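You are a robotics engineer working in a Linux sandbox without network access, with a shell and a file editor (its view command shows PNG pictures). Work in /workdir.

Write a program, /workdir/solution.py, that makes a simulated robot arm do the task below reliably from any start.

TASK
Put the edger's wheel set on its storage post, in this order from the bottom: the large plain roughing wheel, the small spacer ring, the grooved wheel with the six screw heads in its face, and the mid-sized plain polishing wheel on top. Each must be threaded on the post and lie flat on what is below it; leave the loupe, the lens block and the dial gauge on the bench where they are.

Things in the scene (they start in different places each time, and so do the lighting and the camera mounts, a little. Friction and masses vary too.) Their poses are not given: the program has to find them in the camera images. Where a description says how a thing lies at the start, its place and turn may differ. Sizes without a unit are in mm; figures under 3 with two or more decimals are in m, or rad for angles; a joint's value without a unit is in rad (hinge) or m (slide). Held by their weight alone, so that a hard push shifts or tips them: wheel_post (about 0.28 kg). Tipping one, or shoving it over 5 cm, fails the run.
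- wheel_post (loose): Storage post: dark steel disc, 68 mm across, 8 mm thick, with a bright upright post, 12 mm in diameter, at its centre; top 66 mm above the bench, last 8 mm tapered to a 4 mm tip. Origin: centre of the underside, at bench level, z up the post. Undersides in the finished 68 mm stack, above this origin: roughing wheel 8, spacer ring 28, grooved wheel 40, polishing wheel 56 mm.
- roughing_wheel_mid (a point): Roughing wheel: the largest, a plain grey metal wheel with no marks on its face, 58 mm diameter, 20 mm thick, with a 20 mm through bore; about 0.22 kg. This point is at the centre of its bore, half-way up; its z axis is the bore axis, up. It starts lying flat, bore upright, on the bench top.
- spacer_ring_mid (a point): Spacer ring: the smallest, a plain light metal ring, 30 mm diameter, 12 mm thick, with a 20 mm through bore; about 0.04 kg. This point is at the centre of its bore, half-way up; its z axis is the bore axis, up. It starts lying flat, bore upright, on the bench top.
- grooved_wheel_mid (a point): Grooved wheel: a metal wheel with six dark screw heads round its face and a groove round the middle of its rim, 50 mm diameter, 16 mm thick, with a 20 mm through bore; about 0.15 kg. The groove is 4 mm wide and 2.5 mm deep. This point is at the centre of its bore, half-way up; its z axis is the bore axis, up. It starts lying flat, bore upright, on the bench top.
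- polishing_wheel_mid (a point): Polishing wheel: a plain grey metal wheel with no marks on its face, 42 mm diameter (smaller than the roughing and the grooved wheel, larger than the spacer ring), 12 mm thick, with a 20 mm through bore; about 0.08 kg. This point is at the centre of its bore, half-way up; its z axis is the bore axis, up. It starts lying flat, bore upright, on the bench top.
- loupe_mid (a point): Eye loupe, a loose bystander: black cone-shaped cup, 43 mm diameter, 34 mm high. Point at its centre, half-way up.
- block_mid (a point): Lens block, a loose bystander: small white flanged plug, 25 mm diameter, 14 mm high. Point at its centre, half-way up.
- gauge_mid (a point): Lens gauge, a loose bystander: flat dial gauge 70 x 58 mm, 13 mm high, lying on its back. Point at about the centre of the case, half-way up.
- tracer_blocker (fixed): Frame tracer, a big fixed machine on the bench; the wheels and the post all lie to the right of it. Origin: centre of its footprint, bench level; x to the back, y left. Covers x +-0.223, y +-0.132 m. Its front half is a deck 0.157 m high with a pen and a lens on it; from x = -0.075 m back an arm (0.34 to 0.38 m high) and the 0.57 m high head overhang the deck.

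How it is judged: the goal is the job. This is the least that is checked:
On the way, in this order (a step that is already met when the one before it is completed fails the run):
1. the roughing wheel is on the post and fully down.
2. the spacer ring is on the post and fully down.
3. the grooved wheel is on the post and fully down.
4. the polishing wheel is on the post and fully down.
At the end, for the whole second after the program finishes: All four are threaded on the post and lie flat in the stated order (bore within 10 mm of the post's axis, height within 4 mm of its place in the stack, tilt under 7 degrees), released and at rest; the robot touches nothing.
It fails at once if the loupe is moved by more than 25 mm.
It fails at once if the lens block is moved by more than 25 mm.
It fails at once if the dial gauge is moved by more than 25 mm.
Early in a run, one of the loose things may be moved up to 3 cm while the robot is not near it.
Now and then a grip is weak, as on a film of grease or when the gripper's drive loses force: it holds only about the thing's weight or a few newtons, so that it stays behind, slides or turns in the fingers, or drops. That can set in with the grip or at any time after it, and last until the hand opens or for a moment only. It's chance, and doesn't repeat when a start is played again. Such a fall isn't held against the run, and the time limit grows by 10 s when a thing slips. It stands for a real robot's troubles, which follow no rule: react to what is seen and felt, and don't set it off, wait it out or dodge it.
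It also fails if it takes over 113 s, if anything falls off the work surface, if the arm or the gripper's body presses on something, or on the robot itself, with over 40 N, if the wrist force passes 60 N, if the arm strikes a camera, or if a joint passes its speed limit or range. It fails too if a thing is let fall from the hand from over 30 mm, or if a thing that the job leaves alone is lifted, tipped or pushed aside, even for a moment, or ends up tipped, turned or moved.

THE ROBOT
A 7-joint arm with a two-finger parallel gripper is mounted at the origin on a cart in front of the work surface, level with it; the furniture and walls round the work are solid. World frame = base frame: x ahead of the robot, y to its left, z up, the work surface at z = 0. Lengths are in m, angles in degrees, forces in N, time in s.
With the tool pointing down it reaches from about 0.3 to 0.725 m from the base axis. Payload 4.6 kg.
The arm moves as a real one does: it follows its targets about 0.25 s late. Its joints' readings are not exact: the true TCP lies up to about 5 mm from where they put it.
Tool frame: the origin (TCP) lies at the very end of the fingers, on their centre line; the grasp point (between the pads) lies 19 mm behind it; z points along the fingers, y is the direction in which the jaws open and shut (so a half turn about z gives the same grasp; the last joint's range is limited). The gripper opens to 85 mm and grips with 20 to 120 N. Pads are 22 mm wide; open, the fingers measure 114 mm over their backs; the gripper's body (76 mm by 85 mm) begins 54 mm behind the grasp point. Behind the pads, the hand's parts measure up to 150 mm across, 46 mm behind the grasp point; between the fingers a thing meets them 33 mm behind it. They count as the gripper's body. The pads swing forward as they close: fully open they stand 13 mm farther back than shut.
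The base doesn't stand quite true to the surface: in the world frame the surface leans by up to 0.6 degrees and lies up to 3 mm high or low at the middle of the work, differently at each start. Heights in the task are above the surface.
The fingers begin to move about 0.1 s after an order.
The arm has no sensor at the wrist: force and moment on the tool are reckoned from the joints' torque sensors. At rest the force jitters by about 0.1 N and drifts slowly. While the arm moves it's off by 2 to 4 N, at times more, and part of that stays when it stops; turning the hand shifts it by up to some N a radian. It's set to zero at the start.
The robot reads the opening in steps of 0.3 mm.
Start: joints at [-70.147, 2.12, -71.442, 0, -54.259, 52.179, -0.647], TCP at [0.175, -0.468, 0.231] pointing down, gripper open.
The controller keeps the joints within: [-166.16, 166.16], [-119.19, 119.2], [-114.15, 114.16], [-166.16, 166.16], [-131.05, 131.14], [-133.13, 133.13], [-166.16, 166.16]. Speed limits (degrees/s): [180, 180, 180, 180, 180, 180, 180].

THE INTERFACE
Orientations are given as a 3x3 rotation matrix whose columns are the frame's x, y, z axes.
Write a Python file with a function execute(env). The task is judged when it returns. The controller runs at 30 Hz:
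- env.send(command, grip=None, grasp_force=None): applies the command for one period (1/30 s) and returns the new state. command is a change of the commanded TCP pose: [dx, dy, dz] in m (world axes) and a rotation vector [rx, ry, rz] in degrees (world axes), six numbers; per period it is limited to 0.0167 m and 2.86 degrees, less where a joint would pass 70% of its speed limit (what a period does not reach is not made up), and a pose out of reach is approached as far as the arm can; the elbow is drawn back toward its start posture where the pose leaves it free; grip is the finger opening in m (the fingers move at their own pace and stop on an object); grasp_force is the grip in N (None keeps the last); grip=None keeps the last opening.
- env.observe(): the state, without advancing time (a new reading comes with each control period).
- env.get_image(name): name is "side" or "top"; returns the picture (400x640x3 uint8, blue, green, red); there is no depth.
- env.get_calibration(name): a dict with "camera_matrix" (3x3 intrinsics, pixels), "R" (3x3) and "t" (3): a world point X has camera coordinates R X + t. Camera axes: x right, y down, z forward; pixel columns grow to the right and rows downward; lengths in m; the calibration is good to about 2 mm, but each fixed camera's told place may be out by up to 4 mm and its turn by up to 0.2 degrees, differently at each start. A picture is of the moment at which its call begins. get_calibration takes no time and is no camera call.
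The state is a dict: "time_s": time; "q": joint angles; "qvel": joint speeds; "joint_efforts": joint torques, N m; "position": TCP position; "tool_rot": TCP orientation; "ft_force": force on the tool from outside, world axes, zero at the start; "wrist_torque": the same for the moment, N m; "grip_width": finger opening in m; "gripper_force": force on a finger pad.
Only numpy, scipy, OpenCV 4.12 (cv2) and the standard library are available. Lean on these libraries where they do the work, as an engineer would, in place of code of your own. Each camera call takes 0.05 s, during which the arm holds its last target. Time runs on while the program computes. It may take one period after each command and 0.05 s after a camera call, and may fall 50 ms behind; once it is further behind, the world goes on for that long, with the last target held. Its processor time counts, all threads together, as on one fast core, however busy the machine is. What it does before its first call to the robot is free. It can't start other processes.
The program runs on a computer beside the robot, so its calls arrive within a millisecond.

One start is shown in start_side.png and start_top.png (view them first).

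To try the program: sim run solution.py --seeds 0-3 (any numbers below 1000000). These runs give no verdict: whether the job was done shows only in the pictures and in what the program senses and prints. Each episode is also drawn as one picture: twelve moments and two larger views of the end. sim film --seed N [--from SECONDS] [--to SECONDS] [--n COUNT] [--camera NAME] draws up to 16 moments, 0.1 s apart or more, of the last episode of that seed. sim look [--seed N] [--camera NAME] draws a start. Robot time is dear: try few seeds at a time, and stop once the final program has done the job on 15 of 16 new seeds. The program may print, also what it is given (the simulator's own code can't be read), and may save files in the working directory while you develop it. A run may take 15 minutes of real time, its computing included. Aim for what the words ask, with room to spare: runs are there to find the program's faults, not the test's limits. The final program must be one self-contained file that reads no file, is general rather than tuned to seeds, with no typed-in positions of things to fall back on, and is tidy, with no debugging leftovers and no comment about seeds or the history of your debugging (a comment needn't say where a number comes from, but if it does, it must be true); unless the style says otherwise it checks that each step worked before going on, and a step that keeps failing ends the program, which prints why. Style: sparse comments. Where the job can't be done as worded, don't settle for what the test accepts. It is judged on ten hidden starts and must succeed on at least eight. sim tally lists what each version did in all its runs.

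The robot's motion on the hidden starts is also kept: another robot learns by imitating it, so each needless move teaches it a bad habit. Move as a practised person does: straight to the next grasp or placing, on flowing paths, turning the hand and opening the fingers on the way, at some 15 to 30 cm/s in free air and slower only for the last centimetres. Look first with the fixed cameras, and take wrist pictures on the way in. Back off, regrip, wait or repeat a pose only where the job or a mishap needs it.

View /workdir/start_side.png

View /workdir/start_top.png

```bash
cd /workdir; ls -la; sim --help; sim run --help; sim look --help; sim film --help; python3 -V; nproc
```

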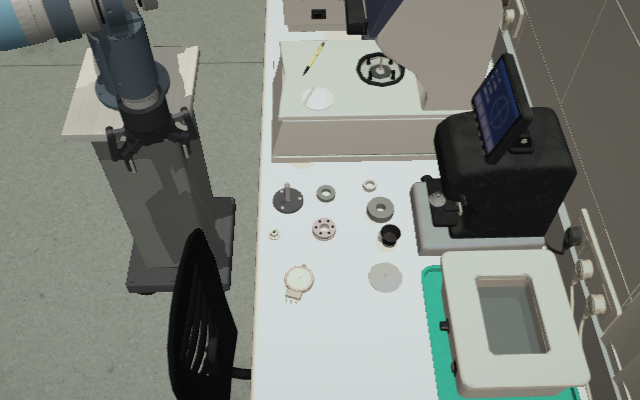

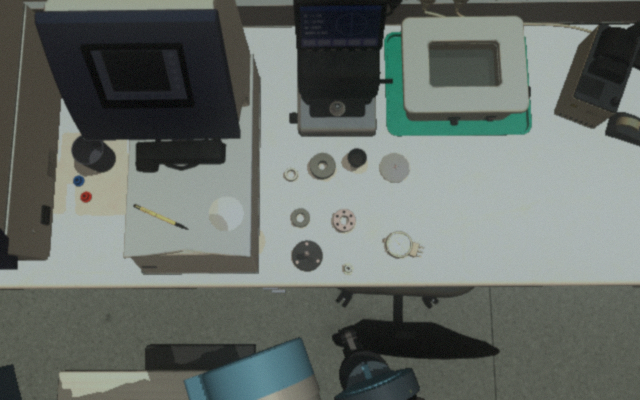

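```text
total 672
drwxr-xr-x  3 agent agent   4096 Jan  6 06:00 .
drwxr-xr-x 23 root  root    4096 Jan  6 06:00 ..
drwxr-xr-x  2 agent agent   4096 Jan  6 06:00 pics
-rw-r--r--  1 agent agent 291907 Jan  1  1970 start_side.png
-rw-r--r--  1 agent agent 380686 Jan  1  1970 start_top.png
usage: sim [-h] {run,look,film,tally} ...

positional arguments:
  {run,look,film,tally}

options:
  -h, --help            show this help message and exit
usage: sim run [-h] [--seeds SEEDS] [--film] program

positional arguments:
  program

options:
  -h, --help     show this help message and exit
  --seeds SEEDS
  --film
usage: sim look [-h] [--seed SEED] [--camera CAMERA]

options:
  -h, --help       show this help message and exit
  --seed SEED
  --camera CAMERA
usage: sim film [-h] [--seed SEED] [--from START] [--to STOP] [--n N]
                [--camera CAMERA]

options:
  -h, --help       show this help message and exit
  --seed SEED
  --from START
  --to STOP
  --n N
  --camera CAMERA
Python 3.13.15
4
```

```bash
cd /workdir; mkdir -p data; cat > probe.py <<'E'
import numpy as np, cv2, pickle, os, glob
def execute(env):
    n=len(glob.glob('/workdir/data/s*.pkl'))
    d={'st':env.observe()}
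    for c in ('side','top'):
        d[c]=[env.get_image(c) for _ in range(4)]
        d[c+'_cal']=env.get_calibration(c)
    pickle.dump(d,open('/workdir/data/s%d_%d.pkl'%(n,os.getpid()),'wb'))
    print(d['st']); print(d['side_cal'],d['top_cal'])
E
time sim run probe.py --seeds 0-1; ls data pics; sim look --seed 2; sim tally
```

```text
seed 0: ran (1.7 s)
  peaks (forces smoothed over 0.04 s; joint_speed as a share of its limit): {'wrist_N': 0.04, 'joint_speed': 0.0}
  printed:
    {'time_s': 0.0, 'q': array([-7.01477725e+01,  2.12700686e+00, -7.14488792e+01,  3.62132631e-03,
           -5.42700634e+01,  5.21776620e+01, -6.46323425e-01]), 'qvel': array([-0.04621459, -0.07720934,  0.01767092, -0.00334182, -0.01767909,
            0.02056745, -0.00062119]), 'joint_efforts': array([-1.24986128e-01, -5.48456630e+01,  5.25448209e+01, -2.45985673e+00,
            7.19278401e+00, -1.67562591e-02,  8.36627656e-03]), 'position': array([ 0.17507908, -0.46821883,  0.23113981]), 'tool_rot': array([[ 3.50168674e-01, -9.36686657e-01, -8.29316716e-05],
           [-9.36686570e-01, -3.50168678e-01,  4.08194051e-04],
           [-4.11389995e-04, -6.52557866e-05, -9.99999913e-01]]), 'ft_force': array([0., 0., 0.]), 'wrist_torque': array([-0.00432738, -0.00279911, -0.00650907]), 'gripper_force': 0.0, 'grip_width': 0.085374}
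    {'camera_matrix': array([[618.90873864,   0.        , 326.77157743],
           [  0.        , 618.90873864, 201.46981347],
           [  0.        ,   0.        ,   1.        ]]), 'R': array([[ 0.99674275, -0.0792893 , -0.01473444],
           [-0.0720871 , -0.794041  , -0.60357464],
           [ 0.03615727,  0.60267081, -0.79717034]]), 't': array([-0.51145968, -0.26480097,  1.57794112])} {'camera_matrix': array([[609.92990662,   0.        , 314.51994845],
           [  0.        , 609.92990662, 199.36014998],
           [  0.        ,   0.        ,   1.        ]]), 'R': array([[ 0.00401482, -0.99998724, -0.00306714],
           [-0.98393615, -0.00340293, -0.1784883 ],
           [ 0.17847558,  0.00373447, -0.98393725]]), 't': array([-0.38926201,  0.49885083,  1.27327267])}
seed 1: ran (1.7 s)
  peaks (forces smoothed over 0.04 s; joint_speed as a share of its limit): {'wrist_N': 0.03, 'joint_speed': 0.0}
  printed:
    {'time_s': 0.0, 'q': array([-7.01472850e+01,  2.12795981e+00, -7.14597966e+01,  2.81628783e-03,
           -5.42698195e+01,  5.21795195e+01, -6.47746073e-01]), 'qvel': array([-0.02936761, -0.05089991,  0.03114046,  0.03036559,  0.0543082 ,
            0.06778484,  0.03659542]), 'joint_efforts': array([ 3.86184898e-01, -5.50531382e+01,  4.82027100e+01, -2.36649441e+00,
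            5.35291202e+00, -3.90516043e-03,  8.29928082e-03]), 'position': array([ 0.17505106, -0.46814795,  0.2310388 ]), 'tool_rot': array([[ 3.50196134e-01, -9.36676378e-01, -1.75532093e-04],
           [-9.36676171e-01, -3.50196174e-01,  6.24969126e-04],
           [-6.46864485e-04, -5.44450430e-05, -9.99999789e-01]]), 'ft_force': array([0., 0., 0.]), 'wrist_torque': array([ 0.00642322, -0.01469603,  0.00434797]), 'gripper_force': 0.0, 'grip_width': 0.085374}
    {'camera_matrix': array([[618.90873864,   0.        , 326.77157743],
           [  0.        , 618.90873864, 201.46981347],
           [  0.        ,   0.        ,   1.        ]]), 'R': array([[ 0.99867886, -0.04920484, -0.01481248],
           [-0.0487221 , -0.81510352, -0.57726285],
           [ 0.01633042,  0.57722191, -0.81642402]]), 't': array([-0.50164346, -0.30335152,  1.5902993 ])} {'camera_matrix': array([[609.92990662,   0.        , 314.51994845],
           [  0.        , 609.92990662, 199.36014998],
           [  0.        ,   0.        ,   1.        ]]), 'R': array([[-0.01912131, -0.99980043,  0.0057865 ],
           [-0.98908912,  0.01807026, -0.14620597],
           [ 0.14607223, -0.00851902, -0.98923725]]), 't': array([-0.39790211,  0.47776792,  1.27824447])}
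2 run
data:
s0_874.pkl
s0_875.pkl

pics:
picture: /workdir/pics/look_1.png
version 1, probe.py: 2 runs, on seeds 0-1; peak wrist force 0 N, highest fall 0 mm, largest shift of a thing to be left alone 0 mm
The program as it stands hasn't run.

real	0m25.244s
user	0m0.050s
sys	0m0.013s
```

```bash
cd /workdir; sim run probe.py --seeds 2-7 | grep -c ran; ls data pics; cat > view.py <<'E'
import pickle,glob,cv2,numpy as np
fs=sorted(glob.glob('data/s*.pkl'),key=lambda f:int(f.split('_')[1][:-4]))
def proj(cal,X):
    p=cal['camera_matrix']@(cal['R']@X+cal['t']);return p[:2]/p[2]
def ortho(im,cal,z=0.01,res=0.0006):
    xs=np.arange(0.75,0.33,-res);ys=np.arange(-0.25,-0.72,-res)
    Y,X=np.meshgrid(ys,xs);P=np.stack([X,Y,0*X+z],-1)
    p=(P@cal['R'].T+cal['t'])@cal['camera_matrix'].T
    return cv2.remap(im,(p[...,0]/p[...,2]).astype('f4'),(p[...,1]/p[...,2]).astype('f4'),cv2.INTER_CUBIC)
rows=[]
for i,f in enumerate(fs):
    d=pickle.load(open(f,'rb'))
    r=[ortho(np.mean(d[c],0).astype('u1'),d[c+'_cal']) for c in('top','side')]
    print([(-d[c+'_cal']['R'].T@d[c+'_cal']['t']).round(3) for c in('top','side')],[np.std(np.array(d[c],float),0).mean() for c in('top','side')])
    rows.append(np.hstack(r))
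for k in range(0,len(rows),2): cv2.imwrite('pics/o%d.png'%(k//2),np.vstack(rows[k:k+2]))
E
python3 view.py
```

```text
6
data:
s0_874.pkl
s0_875.pkl
s2_927.pkl
s2_929.pkl
s2_930.pkl
s2_931.pkl
s4_962.pkl
s6_965.pkl

pics:
look_1.png
[array([ 0.265, -0.392,  1.341]), array([ 0.434, -1.202,  1.091])] [np.float64(1.6257034373682724), np.float64(0.28248856830852404)]
[array([ 0.278, -0.396,  1.337]), array([ 0.46 , -1.19 ,  1.116])] [np.float64(1.6481358485230957), np.float64(0.29140081014321456)]
[array([ 0.249, -0.412,  1.361]), array([ 0.454, -1.204,  1.104])] [np.float64(1.615543533450289), np.float64(0.3021611873330281)]
[array([ 0.254, -0.407,  1.352]), array([ 0.422, -1.203,  1.101])] [np.float64(1.6320966635911947), np.float64(0.302650058619299)]
[array([ 0.243, -0.409,  1.361]), array([ 0.463, -1.21 ,  1.092])] [np.float64(1.6227168716155853), np.float64(0.3036274344483014)]
[array([ 0.277, -0.395,  1.337]), array([ 0.447, -1.187,  1.12 ])] [np.float64(1.5991990828418274), np.float64(0.2593260867368402)]
[array([ 0.261, -0.419,  1.365]), array([ 0.445, -1.205,  1.116])] [np.float64(1.6529094715917576), np.float64(0.2853587486796176)]
[array([ 0.263, -0.397,  1.332]), array([ 0.431, -1.225,  1.08 ])] [np.float64(1.7034921285573121), np.float64(0.2900812491957394)]
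```

View /workdir/pics/o0.png

View /workdir/pics/o1.png

View /workdir/pics/o2.png

View /workdir/pics/o3.png

View /workdir/pics/look_1.png

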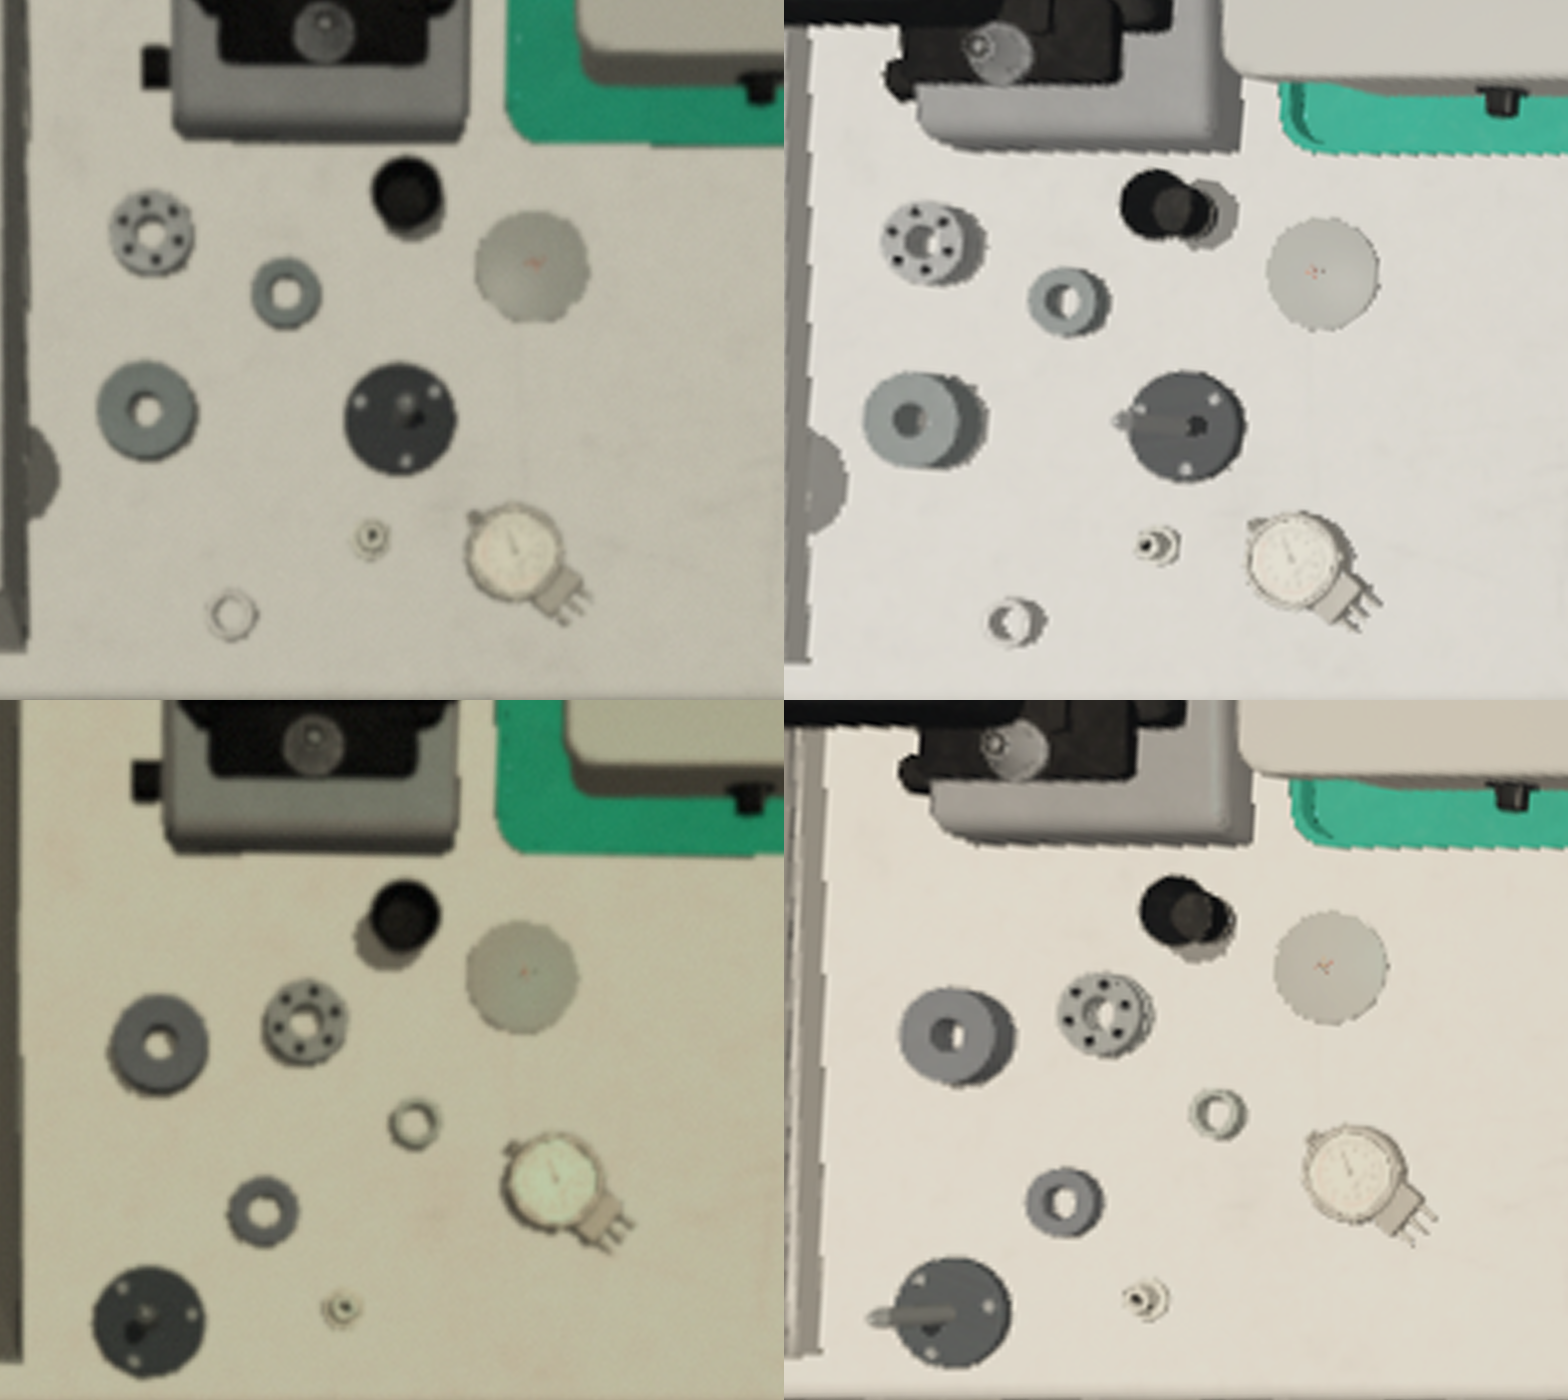

